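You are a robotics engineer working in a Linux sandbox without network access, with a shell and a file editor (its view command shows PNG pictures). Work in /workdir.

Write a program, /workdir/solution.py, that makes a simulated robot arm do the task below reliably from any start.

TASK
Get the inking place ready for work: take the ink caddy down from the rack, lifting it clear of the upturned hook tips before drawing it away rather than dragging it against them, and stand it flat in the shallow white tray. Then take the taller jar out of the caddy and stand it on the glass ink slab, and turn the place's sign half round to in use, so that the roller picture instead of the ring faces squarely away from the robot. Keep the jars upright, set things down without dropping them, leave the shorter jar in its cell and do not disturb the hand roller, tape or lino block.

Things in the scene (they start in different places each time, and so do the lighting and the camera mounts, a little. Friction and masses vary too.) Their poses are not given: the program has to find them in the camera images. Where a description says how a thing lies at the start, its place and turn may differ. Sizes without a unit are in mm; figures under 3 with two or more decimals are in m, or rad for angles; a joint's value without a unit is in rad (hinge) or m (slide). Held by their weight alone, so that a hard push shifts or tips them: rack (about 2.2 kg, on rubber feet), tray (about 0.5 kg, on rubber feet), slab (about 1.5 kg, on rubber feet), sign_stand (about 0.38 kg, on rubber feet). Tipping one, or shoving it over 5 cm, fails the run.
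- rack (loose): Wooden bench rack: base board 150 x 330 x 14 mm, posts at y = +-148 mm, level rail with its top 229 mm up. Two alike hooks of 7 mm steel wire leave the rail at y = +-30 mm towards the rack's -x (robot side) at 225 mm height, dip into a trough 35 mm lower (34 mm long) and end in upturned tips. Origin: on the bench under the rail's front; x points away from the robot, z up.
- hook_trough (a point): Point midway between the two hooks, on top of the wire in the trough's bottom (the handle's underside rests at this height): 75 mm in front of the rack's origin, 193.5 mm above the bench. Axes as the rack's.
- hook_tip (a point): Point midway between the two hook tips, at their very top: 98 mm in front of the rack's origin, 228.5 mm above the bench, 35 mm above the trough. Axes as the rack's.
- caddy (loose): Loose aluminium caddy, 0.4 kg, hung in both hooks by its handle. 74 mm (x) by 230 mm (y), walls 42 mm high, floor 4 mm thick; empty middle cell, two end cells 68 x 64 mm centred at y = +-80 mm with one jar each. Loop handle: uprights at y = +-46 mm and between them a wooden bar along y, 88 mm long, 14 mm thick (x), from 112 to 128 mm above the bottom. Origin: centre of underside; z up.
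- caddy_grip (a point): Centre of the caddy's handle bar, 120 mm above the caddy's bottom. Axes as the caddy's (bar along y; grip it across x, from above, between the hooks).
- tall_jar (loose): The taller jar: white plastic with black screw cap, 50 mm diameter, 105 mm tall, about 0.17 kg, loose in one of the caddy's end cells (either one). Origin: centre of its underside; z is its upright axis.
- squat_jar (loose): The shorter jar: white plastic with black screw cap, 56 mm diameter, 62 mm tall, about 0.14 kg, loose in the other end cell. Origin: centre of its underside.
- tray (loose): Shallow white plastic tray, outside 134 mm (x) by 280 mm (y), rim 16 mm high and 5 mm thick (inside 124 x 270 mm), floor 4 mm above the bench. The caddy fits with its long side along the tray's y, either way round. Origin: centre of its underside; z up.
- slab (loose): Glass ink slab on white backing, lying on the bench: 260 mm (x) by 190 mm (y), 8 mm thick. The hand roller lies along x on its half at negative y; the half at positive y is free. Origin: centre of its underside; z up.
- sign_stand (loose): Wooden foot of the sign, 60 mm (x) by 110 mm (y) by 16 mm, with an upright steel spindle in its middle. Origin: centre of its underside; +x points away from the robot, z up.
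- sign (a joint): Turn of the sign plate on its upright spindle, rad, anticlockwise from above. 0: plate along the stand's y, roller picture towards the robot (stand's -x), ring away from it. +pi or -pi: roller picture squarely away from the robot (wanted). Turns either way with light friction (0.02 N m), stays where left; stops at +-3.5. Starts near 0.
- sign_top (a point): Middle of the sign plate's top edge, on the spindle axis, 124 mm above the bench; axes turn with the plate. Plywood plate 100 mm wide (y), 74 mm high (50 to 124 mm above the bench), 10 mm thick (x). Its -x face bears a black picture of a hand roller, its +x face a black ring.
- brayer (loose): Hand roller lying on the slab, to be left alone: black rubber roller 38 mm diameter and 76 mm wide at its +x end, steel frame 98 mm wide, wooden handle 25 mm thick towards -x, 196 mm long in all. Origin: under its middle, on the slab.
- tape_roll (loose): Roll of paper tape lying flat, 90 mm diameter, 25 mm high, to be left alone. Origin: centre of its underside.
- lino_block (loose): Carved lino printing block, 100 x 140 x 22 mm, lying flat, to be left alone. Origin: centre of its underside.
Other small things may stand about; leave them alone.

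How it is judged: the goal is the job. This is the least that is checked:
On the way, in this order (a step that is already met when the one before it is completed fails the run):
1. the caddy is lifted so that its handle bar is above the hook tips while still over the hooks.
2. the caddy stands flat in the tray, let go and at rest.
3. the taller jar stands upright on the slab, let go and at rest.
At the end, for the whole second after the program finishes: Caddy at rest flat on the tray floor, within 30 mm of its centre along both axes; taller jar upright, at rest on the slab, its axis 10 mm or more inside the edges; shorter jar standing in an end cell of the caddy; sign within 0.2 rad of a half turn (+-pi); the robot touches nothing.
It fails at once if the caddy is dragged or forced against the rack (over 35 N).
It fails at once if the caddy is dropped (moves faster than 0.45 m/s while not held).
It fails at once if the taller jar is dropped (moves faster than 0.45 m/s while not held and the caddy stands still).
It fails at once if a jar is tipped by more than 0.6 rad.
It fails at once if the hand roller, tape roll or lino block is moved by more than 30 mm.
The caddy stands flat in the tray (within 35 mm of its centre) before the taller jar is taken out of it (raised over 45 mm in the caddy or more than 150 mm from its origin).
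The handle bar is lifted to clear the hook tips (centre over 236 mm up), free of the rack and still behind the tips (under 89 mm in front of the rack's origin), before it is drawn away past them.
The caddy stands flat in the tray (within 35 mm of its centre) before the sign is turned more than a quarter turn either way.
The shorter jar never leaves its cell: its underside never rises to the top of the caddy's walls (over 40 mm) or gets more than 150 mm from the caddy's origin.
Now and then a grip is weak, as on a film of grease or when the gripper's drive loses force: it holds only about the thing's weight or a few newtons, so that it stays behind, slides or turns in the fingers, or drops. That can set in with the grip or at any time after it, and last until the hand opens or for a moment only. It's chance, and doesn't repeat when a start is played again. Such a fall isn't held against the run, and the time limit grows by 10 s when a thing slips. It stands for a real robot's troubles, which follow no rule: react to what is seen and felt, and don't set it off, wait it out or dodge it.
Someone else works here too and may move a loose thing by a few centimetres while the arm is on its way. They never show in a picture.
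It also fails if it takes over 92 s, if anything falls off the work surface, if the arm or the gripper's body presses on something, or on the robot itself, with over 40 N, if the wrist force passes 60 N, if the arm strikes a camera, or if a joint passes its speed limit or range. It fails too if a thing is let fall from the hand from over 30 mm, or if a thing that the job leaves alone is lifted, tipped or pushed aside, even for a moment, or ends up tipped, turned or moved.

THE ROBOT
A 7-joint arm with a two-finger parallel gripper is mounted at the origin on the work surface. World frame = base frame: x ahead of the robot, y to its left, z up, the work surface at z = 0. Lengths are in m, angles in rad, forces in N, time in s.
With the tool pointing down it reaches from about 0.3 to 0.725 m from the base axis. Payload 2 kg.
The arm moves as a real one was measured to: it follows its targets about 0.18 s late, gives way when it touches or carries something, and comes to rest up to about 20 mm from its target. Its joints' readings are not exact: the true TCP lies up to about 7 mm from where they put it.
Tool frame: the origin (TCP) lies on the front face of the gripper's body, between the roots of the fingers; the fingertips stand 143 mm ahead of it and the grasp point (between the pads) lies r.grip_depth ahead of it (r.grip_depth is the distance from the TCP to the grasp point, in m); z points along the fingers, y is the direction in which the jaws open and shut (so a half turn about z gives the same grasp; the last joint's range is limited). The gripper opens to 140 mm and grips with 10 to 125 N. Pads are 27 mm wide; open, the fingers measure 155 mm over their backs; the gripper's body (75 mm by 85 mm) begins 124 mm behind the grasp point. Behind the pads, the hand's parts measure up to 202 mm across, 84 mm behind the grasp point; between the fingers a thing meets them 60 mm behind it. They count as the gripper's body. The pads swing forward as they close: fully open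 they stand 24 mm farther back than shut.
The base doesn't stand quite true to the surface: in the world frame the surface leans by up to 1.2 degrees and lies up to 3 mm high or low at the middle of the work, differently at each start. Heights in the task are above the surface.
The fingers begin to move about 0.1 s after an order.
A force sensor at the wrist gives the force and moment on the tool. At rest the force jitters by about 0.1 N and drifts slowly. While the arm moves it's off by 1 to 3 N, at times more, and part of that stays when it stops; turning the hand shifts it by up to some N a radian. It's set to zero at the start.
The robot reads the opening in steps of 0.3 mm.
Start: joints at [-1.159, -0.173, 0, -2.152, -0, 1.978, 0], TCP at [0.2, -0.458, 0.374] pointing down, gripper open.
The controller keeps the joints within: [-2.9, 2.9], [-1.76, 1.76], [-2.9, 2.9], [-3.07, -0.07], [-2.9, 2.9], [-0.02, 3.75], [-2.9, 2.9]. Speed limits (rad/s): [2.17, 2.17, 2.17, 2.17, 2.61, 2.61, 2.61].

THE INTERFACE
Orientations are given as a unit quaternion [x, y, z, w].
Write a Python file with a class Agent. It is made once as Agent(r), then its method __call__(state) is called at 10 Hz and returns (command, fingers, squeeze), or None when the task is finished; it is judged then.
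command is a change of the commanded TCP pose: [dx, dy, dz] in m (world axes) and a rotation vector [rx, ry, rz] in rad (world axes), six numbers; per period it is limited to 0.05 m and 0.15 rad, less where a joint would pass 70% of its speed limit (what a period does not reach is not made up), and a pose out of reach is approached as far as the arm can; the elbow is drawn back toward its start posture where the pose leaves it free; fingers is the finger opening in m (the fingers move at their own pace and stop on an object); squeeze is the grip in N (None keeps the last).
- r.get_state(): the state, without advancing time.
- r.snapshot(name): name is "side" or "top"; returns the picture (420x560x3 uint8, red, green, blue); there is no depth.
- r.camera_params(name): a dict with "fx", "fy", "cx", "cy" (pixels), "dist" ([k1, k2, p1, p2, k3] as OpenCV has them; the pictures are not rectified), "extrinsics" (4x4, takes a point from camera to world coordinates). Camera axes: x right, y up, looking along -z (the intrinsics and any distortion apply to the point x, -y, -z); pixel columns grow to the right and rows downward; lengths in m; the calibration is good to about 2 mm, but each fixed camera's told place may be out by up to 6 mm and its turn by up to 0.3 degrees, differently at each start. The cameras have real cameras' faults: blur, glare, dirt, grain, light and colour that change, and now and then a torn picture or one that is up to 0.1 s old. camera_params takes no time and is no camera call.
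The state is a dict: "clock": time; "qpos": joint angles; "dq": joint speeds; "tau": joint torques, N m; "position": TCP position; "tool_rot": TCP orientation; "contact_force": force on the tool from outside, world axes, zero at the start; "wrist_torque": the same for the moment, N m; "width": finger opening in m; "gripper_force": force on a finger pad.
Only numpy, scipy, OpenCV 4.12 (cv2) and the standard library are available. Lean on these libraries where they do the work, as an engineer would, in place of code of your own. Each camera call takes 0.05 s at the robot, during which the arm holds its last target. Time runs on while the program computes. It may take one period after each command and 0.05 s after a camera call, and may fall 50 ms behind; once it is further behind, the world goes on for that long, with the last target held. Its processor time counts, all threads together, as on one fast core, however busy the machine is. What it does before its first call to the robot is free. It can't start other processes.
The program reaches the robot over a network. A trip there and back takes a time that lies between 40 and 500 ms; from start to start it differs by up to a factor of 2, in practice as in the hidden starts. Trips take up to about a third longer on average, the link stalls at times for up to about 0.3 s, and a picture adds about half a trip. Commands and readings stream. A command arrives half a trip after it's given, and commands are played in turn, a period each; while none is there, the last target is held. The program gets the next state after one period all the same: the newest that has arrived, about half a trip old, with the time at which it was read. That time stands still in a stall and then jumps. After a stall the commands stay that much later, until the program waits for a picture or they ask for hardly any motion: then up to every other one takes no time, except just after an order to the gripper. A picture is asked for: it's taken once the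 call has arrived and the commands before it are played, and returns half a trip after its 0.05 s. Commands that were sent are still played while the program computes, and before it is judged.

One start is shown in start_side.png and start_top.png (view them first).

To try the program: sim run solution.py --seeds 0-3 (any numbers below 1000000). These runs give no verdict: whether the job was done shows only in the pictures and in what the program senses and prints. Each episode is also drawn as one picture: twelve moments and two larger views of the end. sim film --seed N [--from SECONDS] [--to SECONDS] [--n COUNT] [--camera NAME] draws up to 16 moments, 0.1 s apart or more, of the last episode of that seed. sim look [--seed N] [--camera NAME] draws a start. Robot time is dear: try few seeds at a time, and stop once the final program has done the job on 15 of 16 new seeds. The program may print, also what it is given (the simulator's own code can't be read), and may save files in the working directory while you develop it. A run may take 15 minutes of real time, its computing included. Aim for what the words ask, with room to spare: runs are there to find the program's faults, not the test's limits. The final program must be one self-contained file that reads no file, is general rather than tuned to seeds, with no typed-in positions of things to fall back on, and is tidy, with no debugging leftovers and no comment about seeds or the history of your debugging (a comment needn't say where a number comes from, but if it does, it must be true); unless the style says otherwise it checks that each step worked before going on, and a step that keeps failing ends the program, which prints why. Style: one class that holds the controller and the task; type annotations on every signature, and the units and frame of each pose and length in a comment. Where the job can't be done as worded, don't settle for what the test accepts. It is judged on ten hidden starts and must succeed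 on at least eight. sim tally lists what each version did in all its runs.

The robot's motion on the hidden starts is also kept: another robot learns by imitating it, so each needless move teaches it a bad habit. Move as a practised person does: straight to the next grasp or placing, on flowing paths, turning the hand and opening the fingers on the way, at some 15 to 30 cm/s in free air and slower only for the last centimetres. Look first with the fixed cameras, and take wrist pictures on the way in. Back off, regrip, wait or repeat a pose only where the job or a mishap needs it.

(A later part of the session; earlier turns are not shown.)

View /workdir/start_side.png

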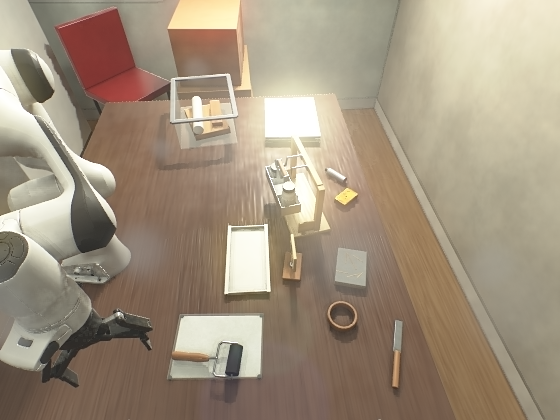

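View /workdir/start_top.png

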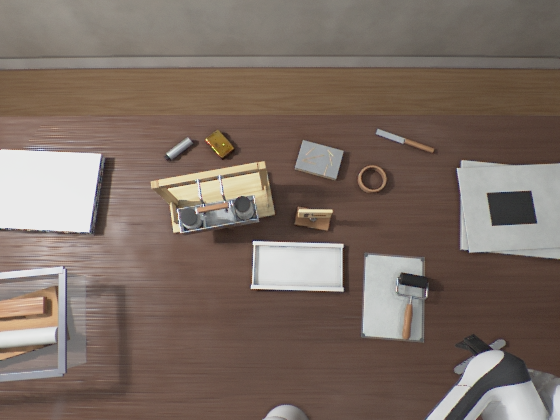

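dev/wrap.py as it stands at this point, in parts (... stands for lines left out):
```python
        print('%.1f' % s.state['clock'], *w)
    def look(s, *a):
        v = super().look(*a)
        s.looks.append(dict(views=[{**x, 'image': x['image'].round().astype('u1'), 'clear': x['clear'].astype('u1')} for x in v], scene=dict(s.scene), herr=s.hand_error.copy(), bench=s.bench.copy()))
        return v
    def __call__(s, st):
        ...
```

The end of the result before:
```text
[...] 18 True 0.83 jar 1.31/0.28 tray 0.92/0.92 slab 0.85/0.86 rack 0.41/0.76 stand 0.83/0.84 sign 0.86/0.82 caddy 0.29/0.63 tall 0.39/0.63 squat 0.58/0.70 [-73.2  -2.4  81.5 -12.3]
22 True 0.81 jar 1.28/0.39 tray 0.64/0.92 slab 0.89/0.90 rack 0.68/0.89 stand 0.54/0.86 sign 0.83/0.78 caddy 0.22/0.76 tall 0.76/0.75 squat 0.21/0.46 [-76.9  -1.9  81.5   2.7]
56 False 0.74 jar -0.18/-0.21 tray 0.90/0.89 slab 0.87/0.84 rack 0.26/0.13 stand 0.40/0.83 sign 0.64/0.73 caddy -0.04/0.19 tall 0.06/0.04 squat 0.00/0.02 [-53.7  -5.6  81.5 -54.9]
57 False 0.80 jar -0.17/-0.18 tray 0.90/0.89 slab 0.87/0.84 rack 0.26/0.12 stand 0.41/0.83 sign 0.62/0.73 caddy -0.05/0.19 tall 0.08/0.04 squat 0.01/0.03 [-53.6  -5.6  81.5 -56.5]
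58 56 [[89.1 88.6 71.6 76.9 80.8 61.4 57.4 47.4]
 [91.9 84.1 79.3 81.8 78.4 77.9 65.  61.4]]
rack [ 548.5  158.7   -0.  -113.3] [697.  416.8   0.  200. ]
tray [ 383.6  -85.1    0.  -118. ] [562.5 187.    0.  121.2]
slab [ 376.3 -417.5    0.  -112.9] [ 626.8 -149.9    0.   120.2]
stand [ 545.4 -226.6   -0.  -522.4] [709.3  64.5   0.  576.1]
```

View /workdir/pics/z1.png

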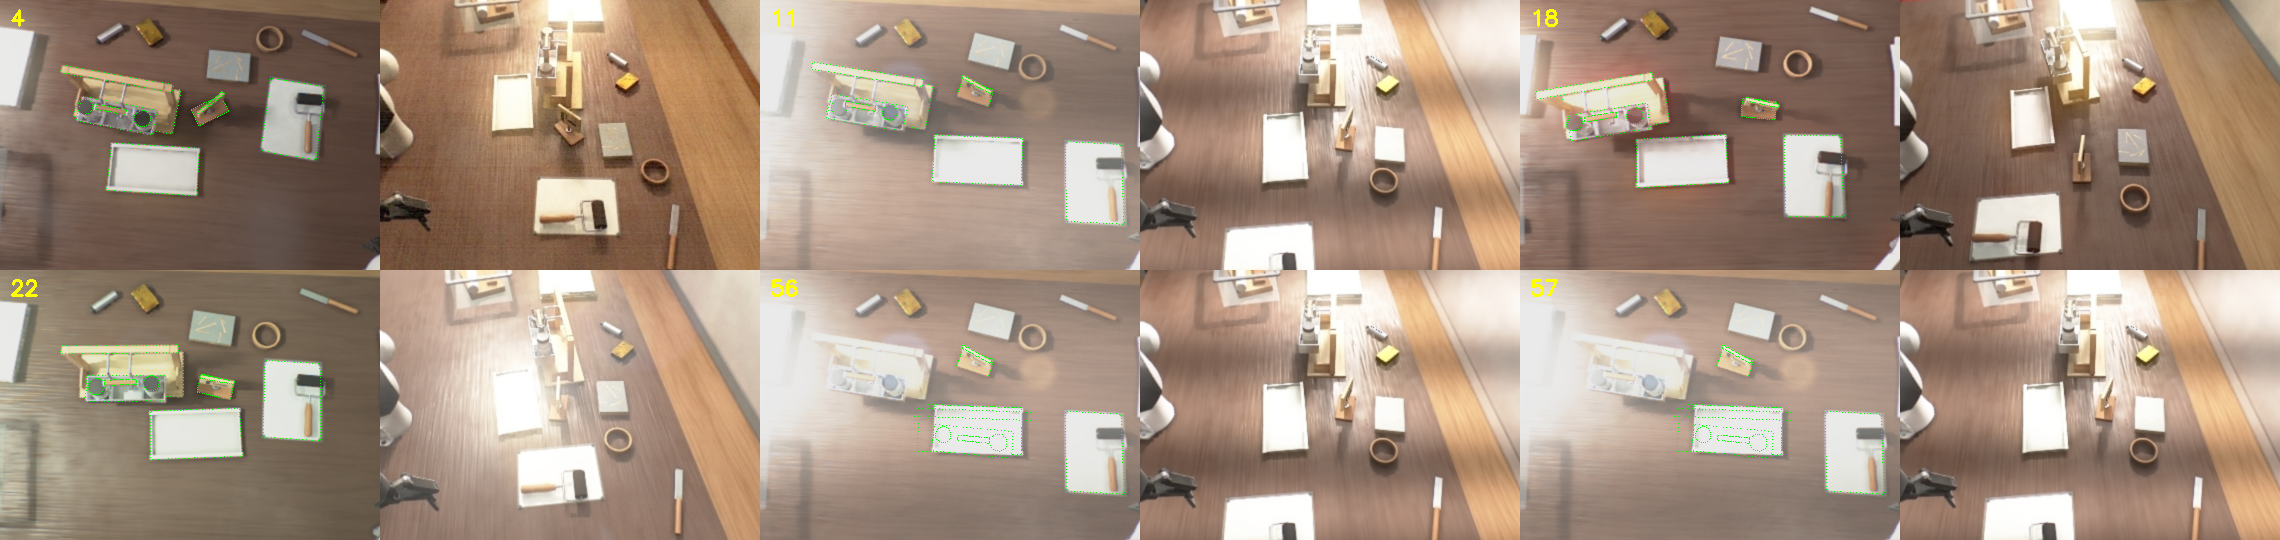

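```bash
cd /workdir/dev; python3 pl.py 395810 7.2 9.3; python3 pl.py 337745 8.8 10.9; python3 pl.py 337745 13.0 14.4;  python3 pl.py 337745 20.7 22.3
```

```text
7.26 T [603 296 200 -77] e [ 0.0 -0.9 -2.3 -2.0] tr [-2 -2  0  1  3  0] F [-0.4 -0.5  1.2] w12.0 g69 
7.36 T [603 296 208 -76] e [ -0.1  -0.8 -10.1  -2.7] tr [-2 -2  0  1  3  0] F [ 0.1 -0.0  0.5] w12.0 g69 
7.45 T [603 296 217 -75] e [ -0.2  -0.6 -19.7  -3.6] tr [-2 -2  0  1  3  0] F [ 0.3  0.3 -1.2] w12.0 g69 
7.55 T [603 295 227 -74] e [ -0.1  -0.4 -28.4  -4.3] tr [-2 -2  0  1  3  0] F [-0.5 -0.1 -9.0] w12.0 g68 
7.65 T [603 295 237 -73] e [  0.9   0.1 -33.4  -5.1] tr [-2 -2  0  1  3  0] F [ 0.2 -0.0 -9.6] w12.0 g68 
7.76 T [603 295 244 -73] e [  1.7  -0.1 -29.8  -5.5] tr [-2 -2  0  1  3  0] F [-0.3 -0.4 -8.1] w12.0 g68 
7.86 T [603 295 248 -72] e [  1.8  -0.7 -20.0  -5.5] tr [-2 -2  0  1  4  0] F [-0.2 -0.3 -7.3] w12.0 g68 
7.96 T [603 295 248 -72] e [ 1.5 -1.2 -7.1 -4.9] tr [-2 -2  0  1  4  1] F [-0.7 -1.0 -7.2] w12.0 g68 
8.04 T [603 295 248 -72] e [ 1.2 -1.3  1.7 -4.2] tr [-2 -2  0  2  4  1] F [-0.4 -0.7 -7.3] w12.0 g68 
8.35 T [600 295 248 -72] e [ 4.1  0.3  9.1 -1.7] tr [-2 -2 -1  2  5  1] F [-0.3 -0.1 -7.7] w12.0 g68 c0.04
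8.44 T [592 296 248 -72] e [11.7 -0.0  9.0 -1.3] tr [-2 -2 -2  1  5  1] F [-0.0  0.2 -7.7] w12.0 g68 
8.55 T [580 297 248 -72] e [23.8 -0.8  8.9 -1.1] tr [-2 -2 -3  1  6  1] F [ 0.3  0.1 -7.6] w12.0 g68 
8.66 T [567 298 248 -72] e [35.5 -1.5  7.0 -0.5] tr [-2 -2 -3  1  6  1] F [ 0.3 -0.4 -6.6] w12.0 g68 
8.73 T [553 299 248 -72] e [45.7 -1.7  4.1  0.8] tr [-2 -2 -3  2  6  1] F [ 0.6 -0.0 -8.5] w12.0 g68 
8.85 T [540 300 248 -72] e [50.2 -0.3  0.2  5.1] tr [-2 -3 -3  1  6  1] F [ 0.1  0.5 -9.6] w12.0 g68 
8.95 T [525 300 247 -72] e [52.6  1.3 -0.3  5.3] tr [-2 -3 -3  1  6  1] F [-0.6  0.1 -9.6] w12.0 g68 
9.05 T [515 296 245 -67] e [48.4  7.2  3.6  0.2] tr [-2 -3 -3  1  6  1] F [-0.2  0.6 -8.8] w12.0 g68 
9.15 T [508 286 239 -56] e [ 40.0  18.1  11.0 -10.8] tr [-2 -3 -3  1  6  1] F [ 0.2  1.4 -7.4] w12.0 g68 
9.24 T [504 271 231 -40] e [ 29.8  33.5  20.3 -26.3] tr [-2 -4 -3  1  6  1] F [-0.6  0.4 -7.5] w12.0 g68 
8.86 T [ 572  299  200 -111] e [ 0.5  0.1 -3.4 -2.0] tr [-1 -1  0  0  3  0] F [-0.7 -0.5  2.5] w11.3 g69 
8.96 T [ 572  299  207 -111] e [  0.1   0.1 -11.0  -2.7] tr [-1 -1  0  1  3  0] F [-0.5 -0.2  0.6] w11.3 g69 
9.05 T [ 573  299  217 -109] e [ -0.5   0.1 -20.4  -3.8] tr [-1 -1  0  1  3  0] F [-0.4  0.1 -0.1] w11.3 g69 
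9.16 T [ 574  299  226 -108] e [ -0.6  -0.1 -28.7  -4.5] tr [-1 -1  0  1  3  0] F [-0.3 -0.7 -7.2] w11.3 g68 
9.25 T [ 574  299  236 -107] e [  0.7  -0.2 -32.8  -5.4] tr [-1 -1  0  1  3  0] F [-0.4 -1.0 -7.5] w11.3 g68 
9.35 T [ 575  299  243 -106] e [  2.1  -0.5 -28.9  -6.0] tr [-1 -1  0  1  3  0] F [-0.1  0.5 -7.0] w11.3 g68 
9.46 T [ 575  299  246 -106] e [  2.7  -1.2 -17.5  -6.0] tr [-2 -1  0  2  3  0] F [ 0.5  0.2 -5.7] w11.3 g68 
9.56 T [ 575  299  246 -106] e [ 2.8 -1.6 -4.8 -5.3] tr [-2 -1  0  2  4  1] F [-0.1 -0.9 -5.7] w11.3 g68 
9.66 T [ 575  299  246 -106] e [ 2.7 -1.5  5.2 -4.4] tr [-2 -1 -1  2  4  1] F [ 0.8 -0.6 -5.0] w11.3 g68 
9.95 T [ 571  300  246 -106] e [ 5.8  0.2 11.2 -1.9] tr [-2 -1 -2  2  5  1] F [-0.7 -0.1 -5.2] w11.3 g68 c0.04
10.06 T [ 563  301  246 -106] e [13.9 -0.3 11.0 -1.3] tr [-2 -1 -3  2  5  1] F [-0.4  0.1 -5.5] w11.3 g68 
10.13 T [ 550  302  246 -106] e [26.9 -1.6 11.0 -1.2] tr [-3 -2 -4  2  6  1] F [-0.3  0.1 -5.6] w11.3 g68 
10.25 T [ 536  303  246 -106] e [39.8 -2.9  9.8 -1.0] tr [-2 -2 -4  2  6  1] F [ 0.7 -0.3 -4.8] w11.3 g68 
10.36 T [ 522  305  246 -106] e [48.7 -3.5  5.9  0.6] tr [-2 -2 -4  2  7  1] F [ 1.1 -0.5 -6.1] w11.3 g68 
10.46 T [ 508  306  246 -106] e [54.2 -2.8  2.4  4.1] tr [-2 -2 -4  2  7  1] F [ 1.3  0.5 -6.5] w11.3 g68 
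10.56 T [ 494  306  246 -106] e [55.0 -0.1  1.2  4.6] tr [-2 -2 -4  2  7  1] F [ 1.3 -0.0 -6.5] w11.3 g68 
10.66 T [ 485  300  246 -106] e [48.7  8.6  2.2  5.1] tr [-2 -2 -4  2  7  0] F [-0.0  0.1 -5.4] w11.3 g68 
10.75 T [ 480  286  246 -106] e [39.0 23.8  3.7  5.2] tr [-2 -3 -4  2  7  0] F [-0.3 -0.3 -5.7] w11.3 g68 
10.83 T [ 478  267  246 -106] e [28.2 44.0  4.6  5.2] tr [-2 -3 -5  2  7  0] F [-0.5  0.4 -5.8] w11.3 g68 
13.06 T [459 -43 156  17] e [-3.3 -0.9 -4.0  7.9] tr [-2 -3 -4  2  6 -1] F [ 0.1  0.4 -5.9] w11.3 g68 c0.07
13.11 T [459 -43 149  17] e [-3.4 -0.9  3.0  7.7] tr [-1 -3 -4  2  6 -2] F [-0.1  0.2 -5.9] w11.3 g68 
13.25 T [459 -43 140  17] e [-3.4 -1.2 12.0  6.7] tr [-1 -3 -4  2  6 -3] F [-0.4  0.2 -5.8] w11.3 g68 
13.36 T [459 -43 131  17] e [-2.9 -1.6 20.2  5.9] tr [-1 -3 -4  2  6 -3] F [-0.2  0.3 -5.5] w11.3 g68 
13.44 T [459 -43 125  17] e [-1.5 -2.0 24.7  5.2] tr [ 0 -3 -4  3  6 -4] F [ 0.3 -0.1 -5.1] w11.3 g68 
13.56 T [459 -43 120  18] e [ 0.6 -2.1 21.3  3.4] tr [-1 -2 -4  3  6 -4] F [-0.3 -0.9 -4.5] w11.3 g68 
13.65 T [459 -43 116  18] e [ 1.0 -1.8 15.5  1.8] tr [-1 -2 -4  3  6 -4] F [ 0.1 -0.9 -5.9] w11.3 g68 
13.74 T [459 -43 114  18] e [ 0.3 -1.5  8.1  0.6] tr [-1 -2 -4  3  6 -4] F [-0.3 -0.2 -6.3] w11.3 g68 
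13.84 T [459 -43 121  18] e [ 1.9 -1.0  0.0  1.2] tr [-1 -2 -4  3  6 -4] F [-0.8  0.6 -0.3] w11.3 g69 
13.95 T [459 -43 121  18] e [ 2.1 -1.0 -0.1  0.9] tr [-1 -2 -4  3  6 -4] F [-0.8  0.5  0.8] w11.3 g69 
14.05 T [459 -43 121  18] e [ 2.2 -1.0 -0.1  0.2] tr [-1 -2 -4  3  6 -4] F [-1.0  0.5  1.2] w11.3 g69 
14.15 T [459 -43 124  18] e [ 1.9 -1.2 -3.8 -0.7] tr [-1 -2 -4  3  6 -4] F [-0.3 -0.0  0.4] w29.8 g0 
14.26 T [459 -43 133  18] e [  1.5  -1.7 -12.2  -2.5] tr [-1 -2 -4  3  6 -4] F [-0.1  0.1  0.3] w44.8 g0 
14.36 T [459 -43 146  18] e [  1.5  -1.8 -25.6  -3.6] tr [-1 -2 -4  3  6 -3] F [-0.2  0.4  0.4] w45.1 g0 
20.82 T [ 386 -365  110   19] e [1.7 0.1 3.5 0.3] tr [ 0 -1 -2  6  4 -2] F [-0.7 -0.2 -1.1] w47.9 g40 c0.06
20.93 T [ 386 -365  103   19] e [ 1.5 -0.0 10.5 -0.2] tr [-1 -1 -2  6  4 -2] F [-0.6 -0.2 -1.0] w47.9 g40 
21.02 T [ 386 -366   94   19] e [ 1.5 -0.0 19.6 -0.5] tr [-1 -1 -2  7  4 -2] F [-0.5 -0.1 -1.2] w47.9 g40 
21.12 T [ 386 -366   86   19] e [ 1.2  0.2 27.2 -0.6] tr [-1 -1 -2  7  5 -2] F [-0.3  0.5 -0.5] w47.9 g40 
21.23 T [ 386 -366   79   19] e [ 1.3 -0.4 29.4 -1.3] tr [-1 -1 -2  7  5 -2] F [-0.1 -0.5  0.3] w47.9 g40 
21.32 T [ 386 -366   74   19] e [ 1.5 -1.0 25.0 -2.5] tr [-1 -1 -2  7  5 -2] F [ 0.8 -0.7 -1.2] w47.9 g40 
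21.42 T [ 386 -366   70   19] e [ 1.2 -1.2 18.0 -2.8] tr [-1 -1 -2  7  4 -1] F [ 0.6  0.4 -0.7] w47.9 g40 
21.51 T [ 386 -366   68   19] e [ 0.5 -1.0 10.3 -2.9] tr [-1 -1 -2  7  4 -1] F [-0.3 -1.2 -2.6] w47.9 g40 
21.62 T [ 386 -366   66   19] e [ 1.8 -1.6  8.4 -2.9] tr [-1  0 -2  8  4 -1] F [-0.7  0.3  0.9] w47.9 g40 
21.73 T [ 386 -366   74   19] e [ 1.8 -1.8  0.0 -3.4] tr [-1  0 -2  8  4 -1] F [-1.3  1.2  6.7] w47.9 g40 
21.82 T [ 386 -366   74   19] e [ 1.8 -1.8 -0.1 -3.8] tr [-1  0 -2  8  4 -1] F [-1.8  1.4  8.4] w47.9 g41 
21.92 T [ 386 -366   74   19] e [ 1.9 -1.9 -0.0 -4.1] tr [-1  0 -2  8  4 -1] F [-1.5  1.5  7.7] w47.9 g40 
22.02 T [ 386 -366   78   19] e [ 1.7 -1.8 -3.4 -4.6] tr [-2  0 -2  8  4 -1] F [-0.7  0.4  0.3] w70.1 g0 
22.12 T [ 386 -366   86   19] e [  1.7  -1.8 -11.6  -4.8] tr [-2  0 -2  8  4  0] F [-0.5  0.1  0.3] w78.0 g0 
22.23 T [ 386 -366   99   19] e [  1.7  -1.7 -24.8  -4.9] tr [-2  0 -2  8  4  0] F [-0.2  0.1  0.2] w78.0 g0 
22.29 T [ 386 -366  117   19] e [  1.7  -1.7 -42.8  -5.1] tr [-2  0 -2  8  4  1] F [-0.2  0.2 -0.3] w78.0 g0
```

```bash
cd /workdir/dev; python3 - <<'E'
from ed import Ed
with Ed() as e:
    e.rep('[.04, .095, .05, .095, .04, .12, .06]','[.02, .065, .025, .065, .01, .09, .04]')
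    e.rep('"caddy": 7.0','"caddy": 6.5')
    e.span('HAND_BIAS = ','WRIST_RANGE','''# Usual twist from the hand as the joints give it to the real one. Its axes turn with the arm:
# x out from the base, z up.
HAND_BIAS = np.array([-.005, .0045, 0, .013, .013, 0])
''')
    e.rep('''        self.hand_error = HAND_BIAS.copy()  # twist from the hand as read to the hand as seen
''','''        self.hand_bias = HAND_BIAS  # as last measured
''')
    e.rep('''    def hand(self) -> Array:
''','''    def hand_error(self, point: Array) -> Array:
        """Twist from the hand as the joints give it to the real one, near a bench point."""
        return swung(self.hand_bias, bearing(point))

    def hand(self) -> Array:
''')
    e.rep('point + self.hand_error[:3], yaw','point + self.hand_error(point)[:3], yaw')
    e.rep('-UP) - self.hand_error[3:]','-UP) - self.hand_error(hand)[3:]')
    e.rep('''        lead = trim - self.hand_error + self.allowance(np.r_[step[:3], 0, 0, step[3]] + trim - self.trim)
''','''        motion = np.r_[step[:3], 0, 0, step[3]] + trim - self.trim
        lead = trim + self.allowance(motion) - self.hand_error(self.target)
''')
    e.rep('def carried(','''def bearing(point: Array) -> float:
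    """Direction of a bench point from the robot's base."""
    return np.arctan2(point[1], point[0])


def swung(twist: Array, yaw: float) -> Array:
    """A twist turned about z."""
    return (twist.reshape(2, 3) @ spin(yaw).T).ravel()


def carried(''')
    e.rep('''        for span in (3.5, 2.0, 1.2):
''','''        known = self.hand_error(self.target)
        for span in (3.5, 2.0, 1.2):
''')
    e.rep('spread, error - self.hand_error)','spread, error - known)')
    e.rep('[.002, .003, .0005, .0015, .006, 1e-6]','[.002, .002, .0005, .002, .004, 1e-6]')
    e.rep('starts = [self.hand_error + [dx','starts = [self.hand_error(self.target) + [dx')
    e.rep('''            self.hand_error = error if len(good) == len(views) else self.fit_hand(good, error)[0]
''','''            self.hand_bias = swung(self.fit_hand(good, error)[0], -bearing(self.target))
''')
    e.rep('self.note("hand", error * 1000','self.note("hand", swung(error, -bearing(self.target)) * 1000')
    # masking
    e.rep('def measure(','''def without(views: Sequence[View], scene: Scene, names: Sequence[str]) -> list[View]:
    """The views with the named things masked out, so that they are not taken for another."""
    masked = [{**view, "clear": view["clear"].copy()} for view in views]
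    for view in masked:
        for name in names:
            pixels = project(view, posed(OUTLINES[name], scene[name])[:, :3])
            hull = cv2.convexHull(np.round(pixels).astype(np.int32))
            cv2.fillConvexPoly(view["clear"], hull, 0)
            cv2.polylines(view["clear"], [hull], True, 0, 5)
    return masked


def measure(''')
    e.rep('''        scene["rack"] = locate(views, "rack", loaded''','''        rest = without(views, scene, ("tray", "slab"))
        scene["rack"] = locate(rest, "rack", loaded''')
    e.rep('locate(views, "sign", whole','locate(rest, "sign", whole')
    e.rep('(25, 25)) + 8)','(25, 25)) + 5)')
    e.rep('if not any(self.survey() for _ in range(TRIES))','if not any(self.survey() for _ in range(3 * TRIES))')
    # travel
    e.rep('''        need[0], need[-1] = max''','''        leaving = np.searchsorted(share * np.linalg.norm((goal - start)[:2]), 0.02)
        need[:leaving] = need[min(leaving, len(share) - 1)]  # what is beside the start is left behind
        need[0], need[-1] = max''')
    e.span('    def go(','    def legs_down','''    def go(self, goal: Array, opening: float | None = None, first: Sequence[Leg] = ()) -> Steps:
        """Travel to a hover pose after some `first` legs; False if a mishap cut that short."""
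        if not first and np.linalg.norm((goal - self.target) * [1, 1, 1, 0.1]) < 0.02:
            self.opening = opening or self.opening
            return not self.lost()

        def push() -> Array:
            return self.force() - self.unloaded + self.load * UP

        def mishap() -> bool:
            return self.lost() or self.sunk() or np.linalg.norm(push()) > 12.0

        legs = [*first, *self.route(first[-1][0] if first else self.target, goal)]
        if (yield from self.move(legs, opening=opening, stop=mishap)):
            yield from self.wait(0.5, self.still)
            return not self.lost()
        self.halt()
        self.note("MISHAP", push(), self.state["width"] * 1000)
        if self.sunk():
            self.held["tall"][2] = 0.005 - TIP - JAR_HEIGHT
        elif not self.lost():
            yield from self.move([(self.target + np.r_[0.001 * push(), 0], CAREFUL, 0)])
            yield from self.wait(1.0, lambda: np.linalg.norm(push()) < 5.0)
        return False

''')
    e.rep('''        self.sent = np.zeros(3)''','''        self.unloaded = np.zeros(3)  # what the force sensor last read with the hand empty and free
        self.sent = np.zeros(3)''')
    e.rep('''        hover, opening, rest = self.target, self.opening, self.force()
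''','''        hover, opening, self.unloaded = self.target, self.opening, self.force()
''')
    e.rep('return self.force()[2] - rest[2] > 5.0','return self.force()[2] - self.unloaded[2] > 5.0')
    e.rep('self.state["gripper_force"], self.force() - rest)','self.state["gripper_force"], self.force() - self.unloaded)')
    e.rep('''    def release(''','''    def sunk(self) -> bool:
        """Whether the jar has newly slid down until only its narrower cap is held."""
        by_body = list(self.held) == ["tall"] and self.held["tall"][2] > -JAR_HEIGHT
        return by_body and not self.lost() and self.state["width"] < JAR_SIZE - 0.007

    def release(''')
    e.rep('''reach: float = 0.07, turn: float = 0.36, heights: Sequence[float] = ()) -> bool:
        """Follow a thing that may have been shifted, or have come to one of some bench `heights`."""''','''reach: float = 0.07, turn: float = 0.36, heights: Sequence[float] = ()) -> bool:
        """Follow a thing that may have been shifted, or have fallen to one of some bench `heights`."""''')
    e.rep('''        bearing = np.arctan2(self.target[1], self.target[0]) + 0.6
        yield from self.go(np.r_[spin(bearing)[:2, 0] * 0.38, 0.30, self.target[3] + 0.6])
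''','''        swing = 0.6
        yield from self.go(np.r_[spin(bearing(self.target) + swing) @ (0.38, 0, 0.30), self.target[3] + swing])
''')
    e.span('    def see_jar(','    def see_sign','''    def see_jar(self, views: Sequence[View], **search: Any) -> bool:
        """Follow the tall jar by itself; seen steeply from the side, its cap is a plain disc."""
        self.scene["tall"] = self.scene["tall"] * [1, 1, 1, 0]
        views = without(views, self.scene, ("squat",))
        return any(self.track(views, "tall", outline, turn=0, **search)
                   for outline in (OUTLINES["tall"], arc(TALL_CAP, JAR_HEIGHT, DARK, BOTH)))

''')
    e.rep('cap(.0215, JAR_HEIGHT)','cap(TALL_CAP, JAR_HEIGHT)')
    e.rep('SIGN_TOP = 0.124\n','TALL_CAP = 0.0215  # radius\nSIGN_TOP = 0.124\n')
    e.span('    def see_lift(','        views, pose','''    def slide(self) -> float:
        """How much lower the carried caddy is seen than where the hand gripped it."""
''')
    e.span('        if score > 0.25 and pose[2]','    # ----------------------------------------------------------------------------------','''        return pose[2] - fit[2] if score > 0.25 else 0.0

''')
    e.rep('for slide in (0.0, 0.008, 0.016, 0.024):\n            start = pose - [0, 0, slide, 0]','for drop in (0.0, 0.008, 0.016, 0.024):\n            start = pose - [0, 0, drop, 0]')
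    e.span('    def jaw_yaw(','    def hand_for(','''    def jaw_yaw(self, pose: Array) -> float:
        """Of the hand yaws along a pose's x axis, the nearest that the wrist can reach."""
        yaws = self.target[3] + half_turn_rest(pose[3] - self.target[3]) + np.array([0, np.pi, -np.pi])
        return min(yaws, key=lambda yaw: abs(wrist_excess(pose, yaw)))

''')
    e.rep('def carried(','''def wrist_excess(point: Array, yaw: float) -> float:
    """By how much a bench yaw of the hand over a bench point is more than joint 7 can give."""
    turn = yaw - np.pi / 2 - bearing(point)
    return turn - np.clip(turn, -WRIST_RANGE, WRIST_RANGE)


def carried(''')
    e.span('    def recover(','    def tray_goal(','''    def recover(self, name: str, before: Scene) -> Steps:
        """Find a load that has left the fingers: where it was `before` the lift, or fallen nearby."""
        thing = "caddy" if name == "caddy" else "tall jar"
        print(f"The {thing} slipped out of the fingers; looking for it.")
        self.halt()
        yield from self.release(NARROW if name == "caddy" else WIDE)
        fallen, self.scene = self.scene[name], {**self.scene, **before}
        if np.linalg.norm((fallen - before[name])[:2]) < 0.10:
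            yield from self.go(self.hover(name))
            self.views = self.look()
            if self.see_pick(self.views) if name == "caddy" else self.see_jar(self.views, reach=0.02):
                return
        riders = JARS if name == "caddy" else ()
        self.scene = self.group(name, riders, at_height(fallen, 0))
        yield from self.stand_aside()
        for _ in range(TRIES):
            if (self.see_caddy(self.look(), reach=0.2, turn=0.6, heights=(.008, HANGING[2], HANGING[2] + .035))
                    if name == "caddy" else self.see_jar(self.look(), reach=0.25, heights=(.005,))):
                return
        raise RuntimeError(f"the fallen {thing} is not standing anywhere in sight")

    def on_rack(self, x: float, y: float, lift: float) -> Array:
        """Hand pose that holds the caddy at x, y in the rack's frame, `lift` above where it hangs."""
        return self.hand_for("caddy", within(self.scene["rack"], (x, y, HANGING[2] + lift)))

    def unhook(self) -> Steps:
        """Lift the caddy clear of the hook tips; gives the legs that draw it away, or none."""
        x, y = relative(self.scene["rack"], self.scene["caddy"])[:2]
        x = max(x, HANGING[0])
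        drawn = self.on_rack(DRAWN_X, y, UNHOOK_LIFT)
        needed = self.safe_height(drawn[None])[0]
        lift = UNHOOK_LIFT + (0.005 if needed > drawn[2] else 0.0)  # the sign may stand in the way
        yield from self.move([(self.on_rack(x, y, lift), CAREFUL, 0)], arrival=0.03, stop=self.lost)
        yield from self.wait(0.5, self.still)
        if self.lost():
            return []
        if self.slide() > 0.009:
            print("The caddy slid in the fingers; hanging it back for a better grip.")
            yield from self.set_down(self.on_rack(x, y, 0))
            return []
        drawn[2] = max(drawn[2], needed)
        legs = [(self.on_rack(FREE_X, y, lift), 0.14, 0.005), (drawn, FAST, 0.025)]
        tray = relative(self.scene["rack"], self.scene["tray"])
        if tray[0] > DRAWN_X:  # the tray is beside the rack: pass the hooks before turning in
            beside = self.on_rack(DRAWN_X, np.clip(tray[1], -0.16, 0.16), lift)
            legs += [(pose, speed, 0.04) for pose, speed, _ in self.route(drawn, beside)]
        return legs

''')
    e.rep('''    def see_rack(self, views: Sequence[View]) -> bool:
        """Follow the rack and the caddy that hangs on it."""
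''','''    def see_pick(self, views: Sequence[View]) -> bool:
        """Follow the caddy that is to be picked up, and the rack if it hangs there."""
        if not self.caddy_hangs():
            return self.see_caddy(views)
''')
    e.span('    def place_caddy(','    def sign_angle(','''    def pick_caddy(self) -> Steps:
        """Grip the caddy's bar; True if it is held."""
        yield from self.go(self.hover("caddy"), NARROW)
        yield from self.inspect(self.see_pick, "the caddy")
        if not (yield from self.go(self.hover("caddy"))):
            return False
        goal = at_height(self.hover("caddy"), self.scene["caddy"][2] + CADDY_GRIP)
        if self.caddy_hangs():  # midway between the hooks, wherever along its bar the caddy hangs
            goal[:3] -= spin(self.scene["rack"][3])[:, 1] * relative(self.scene["rack"], goal)[1]
        if not (yield from self.grasp(goal, BAR_SIZE, 70.0, 0.004)):
            return False
        _, y, z, yaw = relative(self.hand(), self.scene["caddy"])  # the jaws centre and square it
        self.scene = self.group("caddy", JARS, within(self.hand(), (0, y, z), yaw - half_turn_rest(yaw)))
        self.take(("caddy", *JARS))
        return True

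    def carry_caddy(self) -> Steps:
        """Bring the gripped caddy to stand in the tray; False if it is lost or hung back."""
        for _ in range(TRIES):
            x, y = relative(self.scene["rack"], self.scene["caddy"])[:2]
            if self.caddy_hangs() and x > FREE_X + 0.005 and abs(y) < 0.04:
                first = yield from self.unhook()
            else:
                first = [(self.target + [0, 0, 0.02, 0], 0.15, 0.001)]
            if not first:
                return False
            if (yield from self.go(self.tray_goal(TRAY_HOVER), first=first)):
                yield from self.inspect(self.see_tray, "the tray")
                yield from self.go(self.tray_goal(TRAY_HOVER))
                if (yield from self.set_down(self.tray_goal(FLOOR))):
                    if self.scene["caddy"][2] < FLOOR + 0.008:
                        return True
                    if self.see_tray(self.look()) and self.caddy_in_tray():  # it hung low, not on the rim
                        return True
                self.trimming = True
            if self.lost():
                return False
        raise RuntimeError("the caddy cannot be brought to stand in the tray")

    def place_caddy(self) -> Steps:
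        """Take the caddy down and stand it in the tray; True once it is seen there."""
        if not (yield from self.pick_caddy()):
            return False
        before = {name: self.scene[name] for name in self.held}
        if not (yield from self.carry_caddy()):
            if self.lost():
                yield from self.recover("caddy", before)
            else:
                yield from self.release(NARROW)
                self.scene.update(before)
            return False
        self.scene = self.group("caddy", JARS, at_height(self.scene["caddy"], FLOOR))
        yield from self.release(NARROW)
        yield from self.go(self.hover("tall"), WIDE)
        yield from self.inspect(lambda views: self.see_tray(views) and self.see_caddy(views), "the caddy")
        self.note("caddy in tray", relative(self.scene["tray"], self.scene["caddy"]) * 1000)
        return self.caddy_in_tray()

    def slab_goal(self, height: float) -> Array:
        """Hand pose that holds the jar at a height over its spot on the slab."""
        spot = within(self.scene["slab"], JAR_SPOT + height * UP)
        return self.hand_for("tall", np.r_[spot[:3], self.scene["tall"][3]])

    def pick_jar(self) -> Steps:
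        """Grip the tall jar; True if it is held."""
        yield from self.go(self.hover("tall"), WIDE)
        if not self.views:
            yield from self.inspect(self.see_caddy if self.jar_in_caddy() else self.see_jar, "the tall jar")
        if not (yield from self.go(self.hover("tall"))):
            return False
        goal = at_height(self.hover("tall"), self.scene["tall"][2] + JAR_GRIP)
        if not (yield from self.grasp(goal, JAR_SIZE, 40.0, 0.005)):
            return False
        self.take(("tall",))
        self.held["tall"][0] = 0  # the jaws have centred it
        return True

    def carry_jar(self) -> Steps:
        """Bring the gripped jar to stand on the slab; False if it is lost."""
        for _ in range(TRIES):
            first = [(self.target + [0, 0, 0.03, 0], 0.2, 0.001)]
            if (yield from self.go(self.slab_goal(SLAB_HOVER), first=first)):
                yield from self.inspect(self.see_slab, "the slab")
                yield from self.go(self.slab_goal(SLAB_HOVER))
                if (yield from self.set_down(self.slab_goal(0))):
                    return True
            if self.lost():
                return False
        raise RuntimeError("the tall jar cannot be brought to stand on the slab")

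    def place_jar(self) -> Steps:
        """Take the tall jar and stand it on the slab; True once it is seen there."""
        if not (yield from self.pick_jar()):
            return False
        before = {"tall": self.scene["tall"]}
        if not (yield from self.carry_jar()):
            yield from self.recover("tall", before)
            return False
        self.scene["tall"] = at_height(self.scene["tall"], JAR_SPOT[2])
        yield from self.release(WIDE)
        yield from self.go(self.hover("sign"), NARROW)
        yield from self.inspect(lambda views: self.see_slab(views) and self.see_jar(views), "the tall jar")
        self.note("jar on slab", relative(self.scene["slab"], self.scene["tall"]) * 1000)
        return bool(np.all(np.abs(relative(self.scene["slab"], self.scene["tall"])[:2]) < (0.105, 0.070)))

''')
    e.rep('UNHOOK_LIFT = ','TRAY_HOVER, SLAB_HOVER = 0.044, 0.040  # height of the load\'s underside at the last look\nUNHOOK_LIFT = ')
    e.span('        hover[3], turn = next(','        if not (yield from self.grasp(at_height(hover','''        hover[3], turn = min(ways, key=lambda way: 2 * abs(wrist_excess(hover, way[0]))
                             + abs(wrist_excess(hover, sum(way))))
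        turn -= wrist_excess(hover, hover[3] + turn)
        if not (yield from self.go(hover)):
            return False
''')
E
sed -i 's/herr=s.hand_error.copy()/herr=s.hand_error(s.target)/' wrap.py
OMP_NUM_THREADS=1 python3 t15.py;  time bash go.sh 12-19 | bash flt.sh; python3 t13.py $(ls -t ../data/r_* | head -8 | grep -o '[0-9]\{6\}')
```

```text
4 True 0.79 jar 1.49/0.35 tray 0.90/0.92 slab 0.91/0.82 rack 0.53/0.75 stand 0.78/0.83 sign 0.83/0.79 caddy 0.24/0.83 tall 0.49/0.73 squat 0.67/0.75 [-74.4   0.5  81.5  -5.5]
11 True 0.72 jar 1.35/0.35 tray 0.92/0.93 slab 0.87/0.84 rack 0.43/0.87 stand 0.32/0.83 sign 0.66/0.82 caddy 0.35/0.84 tall 0.76/0.73 squat 0.31/0.54 [-78.    4.2  81.5  -0.4]
18 True 0.77 jar 1.31/0.28 tray 0.92/0.92 slab 0.85/0.86 rack 0.41/0.76 stand 0.83/0.84 sign 0.86/0.82 caddy 0.29/0.63 tall 0.39/0.63 squat 0.58/0.70 [-73.2  -2.4  81.5 -12.3]
22 True 0.73 jar 1.28/0.39 tray 0.64/0.92 slab 0.89/0.90 rack 0.68/0.89 stand 0.54/0.86 sign 0.83/0.78 caddy 0.22/0.76 tall 0.76/0.75 squat 0.21/0.46 [-76.9  -1.8  81.5   2.6]
56 True 0.73 jar 1.27/0.21 tray 0.92/0.93 slab 0.87/0.84 rack 0.44/0.53 stand 0.38/0.83 sign 0.64/0.73 caddy 0.37/0.61 tall 0.76/0.74 squat 0.29/0.49 [-78.2   4.9  81.5   1.8]
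57 True 0.76 jar 1.27/0.22 tray 0.92/0.93 slab 0.87/0.83 rack 0.47/0.49 stand 0.39/0.83 sign 0.63/0.73 caddy 0.39/0.59 tall 0.76/0.73 squat 0.27/0.50 [-78.    5.1  81.5  -0.3]
58 58 [[89.2 88.6 72.2 76.8 80.8 62.8 59.7 48.4]
 [92.1 84.  80.6 81.9 78.4 79.3 67.4 63. ]]
rack [ 548.5  158.7   -0.  -113.3] [697.  416.8   0.  199.8]
tray [ 383.6  -85.1    0.  -118. ] [562.5 187.    0.  121.2]
slab [ 376.3 -417.5    0.  -112.9] [ 626.8 -149.9    0.   120.2]
stand [ 545.4 -226.6   -0.  -522.4] [709.3  64.5   0.  576.1]
seed 12: ran (28.7 s, 0.7 s of it while the program computed)
  peaks : {'wrist_N': 12.42, 'joint_speed': 0.5}
  printed:
    0.3 survey {'tray': [391, 184, 0, -76], 'slab': [415, -287, 0, 94], 'rack': [598, 262, 0, -60], 'stand': [558, -119, 0, 103]} [-0.  -0.  -0.1 -0.7 -4.6  0. ]
    5.0 hand [-8.2  5.8  0.  14.1 15.   0. ] [0.76, 0.87]
    5.0 track caddy [0.87, 0.79, 0.79] [-0.1  0.1  0.   5.4]
    6.1 down [-0.1  2.4  7.9  2. ] False
    6.6 grip [-1.4  2.  -1.6  4.9] 11.628000000000002 69.13231097163589 [-1.1 -0.4  2.8]
    7.8 lift seen [0.77, 0.77, 0.76, 0.16] [ 3.2 -0.  -0.6  3.7] [-68.9   0.6 131.1  -0.4]
    10.8 set down True [-3.5 -3.4 -0.5 -6.8]
    12.8 hand [-9.   6.4  0.  14.3 17.   0. ] [0.77, 0.96]
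    12.8 track caddy [0.82, 0.75, 0.74] [ 3.8 -0.9 -0.  -5.2]
    12.8 caddy in tray [ 0.4 -3.3  4.  -2.8]
    14.1 down [-2.6  1.3  6.9 10.9] False
    14.6 grip [-2.4 -0.4  0.4  7.4] 47.538000000000004 39.862483927063295 [ 0.5 -0.1 -1.8]
    18.3 set down True [ 1.2 -0.4  3.1 -0.9]
    21.1 hand [-7.3  6.3 -0.  15.9  9.5  0. ] [0.53, 0.96]
    21.1 track tall [0.46, 0.38, 0.41] [-1.  -2.4 -0.  -0. ]
    21.1 jar on slab [-25.   45.1   8.  -94.5]
    22.0 down [ 1.5  1.1  7.5 -3. ] False
    22.5 grip [ 0.1 -0.2 -1.1 -3.2] 9.576 25.85096687078476 [-1.5  0.8  1.9]
    27.3 hand [-7.5  6.2 -0.  16.   9.1  0. ] [0.67, 0.97]
    27.3 plate seen -0.0
    27.3 sign 3.093
    data/r_343504.pkl
seed 13: ran (33.73 s, 0.79 s of it while the program computed)
  peaks : {'wrist_N': 11.38, 'joint_speed': 0.49}; upsets: ['tray was moved 32 mm at 2.8 s']
  printed:
    0.3 survey {'tray': [428, 21, 0, -2], 'slab': [513, -351, 0, 9], 'rack': [670, 296, 0, -38], 'stand': [602, -151, 0, 58]} [-0.   0.   0.3  4.4  9.5 -0. ]
    5.4 hand [-3.7  7.   0.1 12.2 13.8 -0. ] [0.96, 0.91]
    5.4 track caddy [0.84, 0.76, 0.76] [ 0.1 -0.   0.   0.9]
    6.6 down [2.  2.1 4.7 2.1] False
    7.2 grip [ 1.1 -0.2  1.1 -1.5] 11.97 68.8439154624939 [0.3 0.4 0.3]
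    8.6 lift seen [0.84, 0.84, 0.83, 0.02] [ 3.2 -0.   0.1  1.2] [-72.9   3.3 136.1  -0.4]
    11.5 track tray [0.6, 0.92, 0.92] [-17.7 -27.1   0.    2.7]
    13.3 set down True [-4.9 -0.8 -0.4  2.1]
    15.9 hand [-4.9  5.9  0.1 12.1 11.6  0. ] [0.76, 0.97]
    15.9 track caddy [0.78, 0.7, 0.34] [ -0.6  -1.8   0.  -10.6]
    15.9 caddy in tray [-5.7 -2.5  4.  -9. ]
    17.1 down [-1.6  0.1  8.   2.8] False
    17.6 grip [-1.7 -0.4  2.2  1.8] 47.538000000000004 40.093588446111426 [ 0.   0.1 -0.9]
    22.4 set down True [ 0.2 -1.5 -0.3 -1.9]
    25.5 hand [-3.1  5.6  0.1 13.4  6.5 -0. ] [0.41, 0.98]
    25.5 track tall [0.58, 0.52, 0.51] [-1.1  4.  -0.  -0. ]
    25.5 jar on slab [-25.8  50.5   8.   -9.1]
    26.5 down [ 2.4 -1.6  7.8 -2.1] False
    27.1 grip [ 0.9 -1.6 -1.4  0.8] 9.576 26.647812724113464 [-0.2  0.9 -0.2]
    32.3 hand [-3.4  5.2  0.1 13.2  8.1  0. ] [0.56, 0.98]
    32.3 plate seen -0.007
    32.3 sign 3.134
    data/r_390629.pkl
seed 14: ran (36.09 s, 0.78 s of it while the program computed)
  peaks : {'wrist_N': 12.15, 'joint_speed': 0.49}
  printed:
    0.3 survey {'tray': [432, 163, 0, -45], 'slab': [545, -150, 0, -14], 'rack': [630, 321, 0, 156], 'stand': [687, 5, 0, 157]} [ 0.  -0.  -0.6 -3.1 -2.2 -0. ]
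    5.2 hand [-6.4  8.2  0.1 12.7 14.3 -0. ] [0.72, 0.96]
    5.2 track caddy [0.79, 0.71, 0.71] [ 0.3  0.1 -0.  -3.7]
    6.4 down [0.5 0.4 6.3 0.2] False
    6.9 grip [ 0.1 -0.7  0.9 -1.9] 11.628000000000002 68.93547534942627 [-0.8 -0.4  1.9]
    8.1 lift seen [0.73, 0.72, 0.71, 0.03] [ 2.8 -0.  -3.9  6.7] [-70.3   1.2 132.3   4.5]
    11.3 set down True [ -3.1  -2.8   2.2 -15.4]
    13.3 hand [-6.2  7.1  0.1 12.9 12.6 -0. ] [0.59, 0.98]
    13.3 track caddy [0.74, 0.66, 0.58] [ 1.5 -2.2 -0.  -2.3]
    13.3 caddy in tray [ -1.4  -4.8   4.  -18.6]
    14.6 down [-3.   0.7  3.5 16.6] False
    15.1 grip [-2.5 -0.1 -1.2 13. ] 47.88 39.87251991538017 [ 0.7 -0.6 -1.2]
    18.6 set down True [ 1.6 -0.1  1.5 -3.9]
    21.7 hand [-3.2  7.4 -0.  12.   5.7 -0. ] [0.37, 0.97]
    21.7 track tall [0.76, 0.67, 0.69] [-1.8  1.   0.  -0. ]
    21.7 jar on slab [-25.3  49.    8.   14.9]
    22.2 ASIDE
    28.8 down [ 3.1 -1.6  0.3  2.4] False
    29.4 grip [ 2.4 -0.6 -2.3  1.8] 9.576 26.04830950498581 [-0.6  0.2 -1.5]
    34.7 hand [-4.5  7.2  0.  12.4  9.4 -0. ] [0.54, 0.98]
    34.7 plate seen -0.08
    34.7 sign 3.153
    data/r_360124.pkl
seed 15: ran (29.52 s, 0.72 s of it while the program computed)
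  peaks : {'wrist_N': 11.6, 'joint_speed': 0.5}
  printed:
    0.3 survey {'tray': [420, 150, 0, 106], 'slab': [580, -252, 0, 112], 'rack': [641, 203, 0, -105], 'stand': [594, -54, 0, 118]} [ 0.   0.  -0.4  8.5  3.1 -0. ]
    4.8 hand [-6.5  4.4  0.1 15.1 18.   0. ] [0.8, 0.88]
    4.8 track caddy [0.79, 0.71, 0.71] [ 0.3 -0.1  0.  -2.8]
    5.9 down [ 1.4  1.   7.2 12.6] False
    6.3 grip [ 0.2 -0.1 -1.3 12.2] 12.312 56.70733988285065 [-0.5 -0.2  5.1]
    7.8 lift seen [0.76, 0.74, 0.13, 0.18] [ 2.9 -0.  -0.4  0.7] [-69.1  -1.3 131.6  -7. ]
    10.8 set down True [-4.6 -2.2 -1.4 -4.3]
    12.9 hand [-6.5  5.1  0.1 13.8 16.2  0. ] [0.91, 0.97]
    12.9 track caddy [0.79, 0.71, 0.4] [ 3.  -0.6  0.  -2.2]
    12.9 caddy in tray [-1.8 -2.5  4.  -7.5]
    14.1 down [0.3 0.4 3.  5.6] False
    14.6 grip [-0.3  0.6 -1.   6.6] 47.538000000000004 39.89488710280057 [-0.1  0.3 -1.2]
    19.1 set down True [ 0.7 -2.3 -1.4 -1.7]
    21.5 hand [-7.6  4.6  0.1 13.7 18.7  0. ] [0.68, 0.97]
    21.5 track tall [0.84, 0.76, 0.76] [-1.6  1.6 -0.   0. ]
    21.5 jar on slab [ -25.9   47.     8.  -112.4]
    22.5 down [2.3 0.4 7.  2.9] False
    23.0 grip [ 0.6 -0.6 -1.9  0.9] 9.234000000000002 26.74407184123993 [-1.2  0.2  1. ]
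    28.1 hand [-5.4  4.5  0.1 13.9 15.3 -0. ] [0.49, 0.98]
    28.1 plate seen -0.0
    28.1 sign 3.132
    data/r_343743.pkl
seed 16: ran (30.08 s, 0.75 s of it while the program computed)
  peaks : {'wrist_N': 14.53, 'joint_speed': 0.5}; upsets: ['tray was moved 20 mm at 3.1 s']
  printed:
    0.3 survey {'tray': [416, 79, 0, -53], 'slab': [442, -380, 0, -18], 'rack': [636, 240, 0, -7], 'stand': [660, -44, 0, 186]} [-0.  -0.   0.3 -2.6  2.9  0. ]
    4.8 hand [-7.7  2.7 -0.  14.3 13.5  0. ] [0.71, 0.93]
    4.8 track caddy [0.83, 0.75, 0.75] [ 0.2  0.  -0.   0.8]
    5.9 down [ 1.4  1.3  6.5 10.4] False
    6.4 grip [ 0.2  0.6 -1.2  2.7] 11.97 69.0575909614563 [-1.  -0.1  2.8]
    7.6 lift seen [0.74, 0.72, 0.73, -0.02] [ 2.6 -0.  -2.6  8.3] [-69.3  -0.9 132.    4. ]
    10.4 track tray [1.01, 0.92, 0.93] [19.4 -4.2 -0.   2.3]
    11.3 set down True [-2.6 -1.5  3.4  2.5]
    13.1 hand [-9.   2.9 -0.  14.8 15.8  0. ] [0.75, 0.97]
    13.1 track caddy [0.83, 0.75, 0.72] [ 2.4 -1.8 -0.   0.5]
    13.1 caddy in tray [-0.2 -3.4  4.   4.1]
    14.3 down [-0.1 -0.2  3.6  1.1] False
    14.7 grip [-0.6 -0.6  0.1  1.6] 47.88 39.65103386595729 [-4.6 -1.2 12.7]
    14.7 MISHAP [-4.6 -1.2 14.4] 47.88
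    19.5 set down True [ 0.8 -1.7  3.4 -2.3]
    22.7 hand [-7.8  2.6 -0.  15.  15.4  0. ] [0.21, 0.93]
    22.7 track tall [0.63, 0.55, 0.42] [ 2.6 -2.3 -0.  -0. ]
    22.7 jar on slab [-21.1  44.    8.   18.5]
    23.7 down [2.  1.  4.2 0.4] False
    24.1 grip [ 0.4  0.8 -1.9  0.8] 9.576 26.53801292181015 [-3.2 -0.   5.2]
    28.7 hand [-5.6  2.1 -0.1 15.1 11.8  0. ] [0.38, 0.97]
    28.7 track stand [0.81, 0.74, 0.74] [  5.5   0.3  -0.  -24.3]
    28.7 plate seen 0.012
    28.7 sign 3.167
    data/r_355953.pkl
seed 17: ran (31.32 s, 0.75 s of it while the program computed)
  peaks : {'wrist_N': 12.29, 'joint_speed': 0.49}
  printed:
    0.4 survey {'tray': [406, 148, 0, -76], 'slab': [363, -314, 0, -11], 'rack': [603, 232, 0, 1], 'stand': [650, -154, 0, -87]} [-0.   0.  -0.5 14.7 -1.9  0. ]
    5.0 hand [-7.1  6.4  0.  12.  11.7 -0. ] [0.8, 0.97]
    5.0 track caddy [0.87, 0.79, 0.79] [ 0.  -0.1  0.   0.7]
    6.3 down [-0.1  0.1  4.4  1.8] False
    6.8 grip [-0.5  0.5 -0.6  4.1] 11.97 68.97831916809082 [-0.7 -0.6  2.9]
    8.3 lift seen [0.81, 0.8, 0.8, 0.03] [0.2 0.  1.6 0.7] [-72.5   0.8 131.3  -2. ]
    11.5 set down True [-3.4 -2.6 -0.4  2.5]
    13.8 hand [-7.9  5.6  0.  12.4 12.4  0. ] [0.66, 0.97]
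    13.8 track caddy [0.78, 0.7, 0.62] [-0.8 -1.  -0.  -6. ]
    13.8 caddy in tray [-4.  -3.8  4.   0.1]
    15.2 down [-2.3  0.6  5.4  7.6] False
    15.8 grip [-1.8  0.2  2.8  4.1] 47.538000000000004 40.21580859669484 [0.2 0.1 2.4]
    19.8 set down True [ 0.6  0.1 -0.5 -2. ]
    23.1 hand [-7.   5.8 -0.1 13.2  7.7 -0. ] [0.69, 0.97]
    23.1 track tall [0.79, 0.71, 0.71] [-3.  -2.7  0.  -0. ]
    23.1 jar on slab [-27.5  45.5   8.   12.4]
    24.2 down [ 1.8 -0.9  4.4  0.8] False
    24.7 grip [ 2.1 -0.1 -0.5  2.3] 9.576 27.349152266979218 [-1.2 -0.1  3. ]
    29.9 hand [-6.1  5.8 -0.1 13.5  5.7 -0. ] [0.64, 0.98]
    29.9 plate seen 0.002
    29.9 sign 3.103
    data/r_373279.pkl
seed 18: ran (31.18 s, 0.79 s of it while the program computed)
  peaks : {'wrist_N': 10.57, 'joint_speed': 0.48}; upsets: ['tray was moved 35 mm at 10.4 s']
  printed:
    0.3 survey {'tray': [423, -15, 0, 34], 'slab': [517, -368, 0, -111], 'rack': [612, 297, 0, -92], 'stand': [689, -137, 0, 167]} [ 0.   0.   0.6  4.1 -5.5  0. ]
    5.4 hand [-6.5  4.5  0.  14.7 15.3  0. ] [0.88, 0.89]
    5.4 track caddy [0.7, 0.62, 0.62] [0.  0.2 0.  2.3]
    6.6 down [-0.5  0.4  4.3 -1.4] False
    7.2 grip [-1.  -0.2 -0.4 -2.5] 11.97 68.90445828437805 [-0.8  0.5  1.9]
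    8.3 lift seen [0.76, 0.76, 0.75, 0.07] [ 3.1  0.   1.1 -0.3] [-68.8   2.2 136.4  -2.7]
    11.4 track tray [0.68, 0.88, 0.88] [10.  32.2  0.   0.7]
    13.1 set down True [ 1.1 -1.4 -1.1 -0.6]
    15.2 hand [-5.5  5.5 -0.  14.5 13.8 -0. ] [0.7, 0.97]
    15.2 track caddy [0.77, 0.69, 0.63] [ 1.2 -0.7 -0.  -6.5]
    15.2 caddy in tray [ 2.3 -2.7  4.  -4.2]
    16.4 down [ 0.1 -0.8  3.3 -1.6] False
    16.9 grip [-0.4 -1.2 -1.  -4.3] 47.88 39.86532942188205 [ 0.2 -0.2 -1.1]
    20.3 set down True [ 0.5 -1.6  1.2 -0.8]
    23.2 hand [-5.6  6.7 -0.1 14.5 10.5 -0. ] [0.48, 0.96]
    23.2 track tall [0.77, 0.7, 0.7] [-1.3  1.5 -0.  -0. ]
    23.2 jar on slab [-25.3  46.4   8.  111.5]
    24.3 down [ 3.  -1.4  0.5 -1.3] False
    24.8 grip [ 2.6 -1.2 -2.  -2.2] 9.576 27.637811601161957 [-0.9 -0.1  2.1]
    29.8 hand [-5.3  6.6 -0.2 14.6  9.7 -0. ] [0.49, 0.98]
    29.8 plate seen -0.029
    29.8 sign 3.115
    data/r_339856.pkl
seed 19: ran (33.32 s, 0.78 s of it while the program computed)
  peaks : {'wrist_N': 16.14, 'joint_speed': 0.5}
  printed:
    0.5 survey {'tray': [418, 141, 0, 104], 'slab': [403, -416, 0, -6], 'rack': [668, 230, 0, -95], 'stand': [642, -57, 0, -235]} [ 0.  -0.  -0.6 10.8 -5.6 -0. ]
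    5.4 hand [-4.2  5.3  0.  13.3 15.1 -0. ] [0.88, 0.91]
    5.4 track caddy [0.76, 0.68, 0.67] [-0.1 -0.   0.   2.6]
    6.6 down [-0.   0.2  6.6  0. ] False
    7.0 grip [-0.9 -0.9  1.6 -1.6] 11.628000000000002 69.08591508865356 [-0.9 -0.2  2.4]
    8.3 lift seen [0.85, 0.85, 0.13, 0.06] [ 3.2 -0.   0.4  6.2] [-70.1   3.6 135.9   4.9]
    11.5 set down True [-3.9 -2.5  4.6 -0.6]
    13.8 hand [-3.2  3.9  0.  13.  13.9 -0. ] [0.91, 0.98]
    13.8 track caddy [0.89, 0.81, 0.81] [ 4.9 -2.4  0.  -0.2]
    13.8 caddy in tray [ 0.4 -4.9  4.   0.2]
    15.1 down [-0.6  1.1  4.1  4.2] False
    15.8 grip [-0.6  1.1  0.2  5. ] 47.538000000000004 39.89157451303072 [2.8 0.5 0.4]
    21.3 set down True [ 0.5 -1.9  0.5 -3.5]
    24.8 hand [-4.2  6.7  0.  11.7 15.7  0. ] [0.71, 0.98]
    24.8 track tall [0.79, 0.71, 0.71] [ 1.8  5.4 -0.  -0. ]
    24.8 jar on slab [-23.   50.3   8.    6.4]
    26.0 down [ 2.6  0.   0.3 -1.7] False
    26.5 grip [ 1.8  0.4 -1.8 -0.3] 9.576 27.374384701251984 [ 3.1 -2.2 -1.2]
    31.9 hand [-2.6  6.7 -0.  11.7 12.9  0. ] [0.74, 0.98]
    31.9 track stand [0.86, 0.79, 0.79] [ 3.9 -2.  -0.  41.7]
    31.9 plate seen 0.022
    31.9 sign 3.059
    data/r_359758.pkl
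8 run
359758 true-est hand offset along 1.7 normal 3.3 e0 [-0.1  1.2] e1 [-4.7 -2.9] herr [-3.6  7.   0.  13.1 14.6  0. ] yaw -0.38
339856 true-est hand offset along 3.2 normal 2.3 e0 [ 0.9 -1.6] e1 [-1.8 -4.8] herr [-4.9  7.8 -0.1 16.4  8.6 -0. ] yaw 0.11
355953 true-est hand offset along -3.0 normal 3.6 e0 [0.5 1.4] e1 [-4.8  3.5] herr [-8.2  3.1 -0.  15.9 15.6  0. ] yaw 0.28
373279 true-est hand offset along 0.6 normal -1.9 e0 [1.2 1. ] e1 [ 1.8 -2.4] herr [-5.5  7.2 -0.1 14.6  4.5 -0. ] yaw -0.06
360124 true-est hand offset along -1.1 normal -0.1 e0 [1.5 0.4] e1 [-0.9  2.3] herr [-6.5  7.7  0.1 12.4 12.3 -0. ] yaw 0.41
390629 true-est hand offset along -0.0 normal -0.5 e0 [ 2.4 -0.8] e1 [0.2 1.5] herr [-3.7  6.3  0.1 14.7  7.5  0. ] yaw 0.21
343743 true-est hand offset along 0.4 normal 1.6 e0 [ 0.2 -1.5] e1 [-1.6  0.8] herr [-7.1  5.2  0.1 15.4 17.3  0. ] yaw -0.10
343504 true-est hand offset along 1.0 normal 1.6 e0 [-0.9  0.7] e1 [-0.8 -3.2] herr [-6.6  7.7 -0.  17.5  7.6  0. ] yaw 0.25

real	2m57.820s
user	0m0.056s
sys	0m0.034s
```

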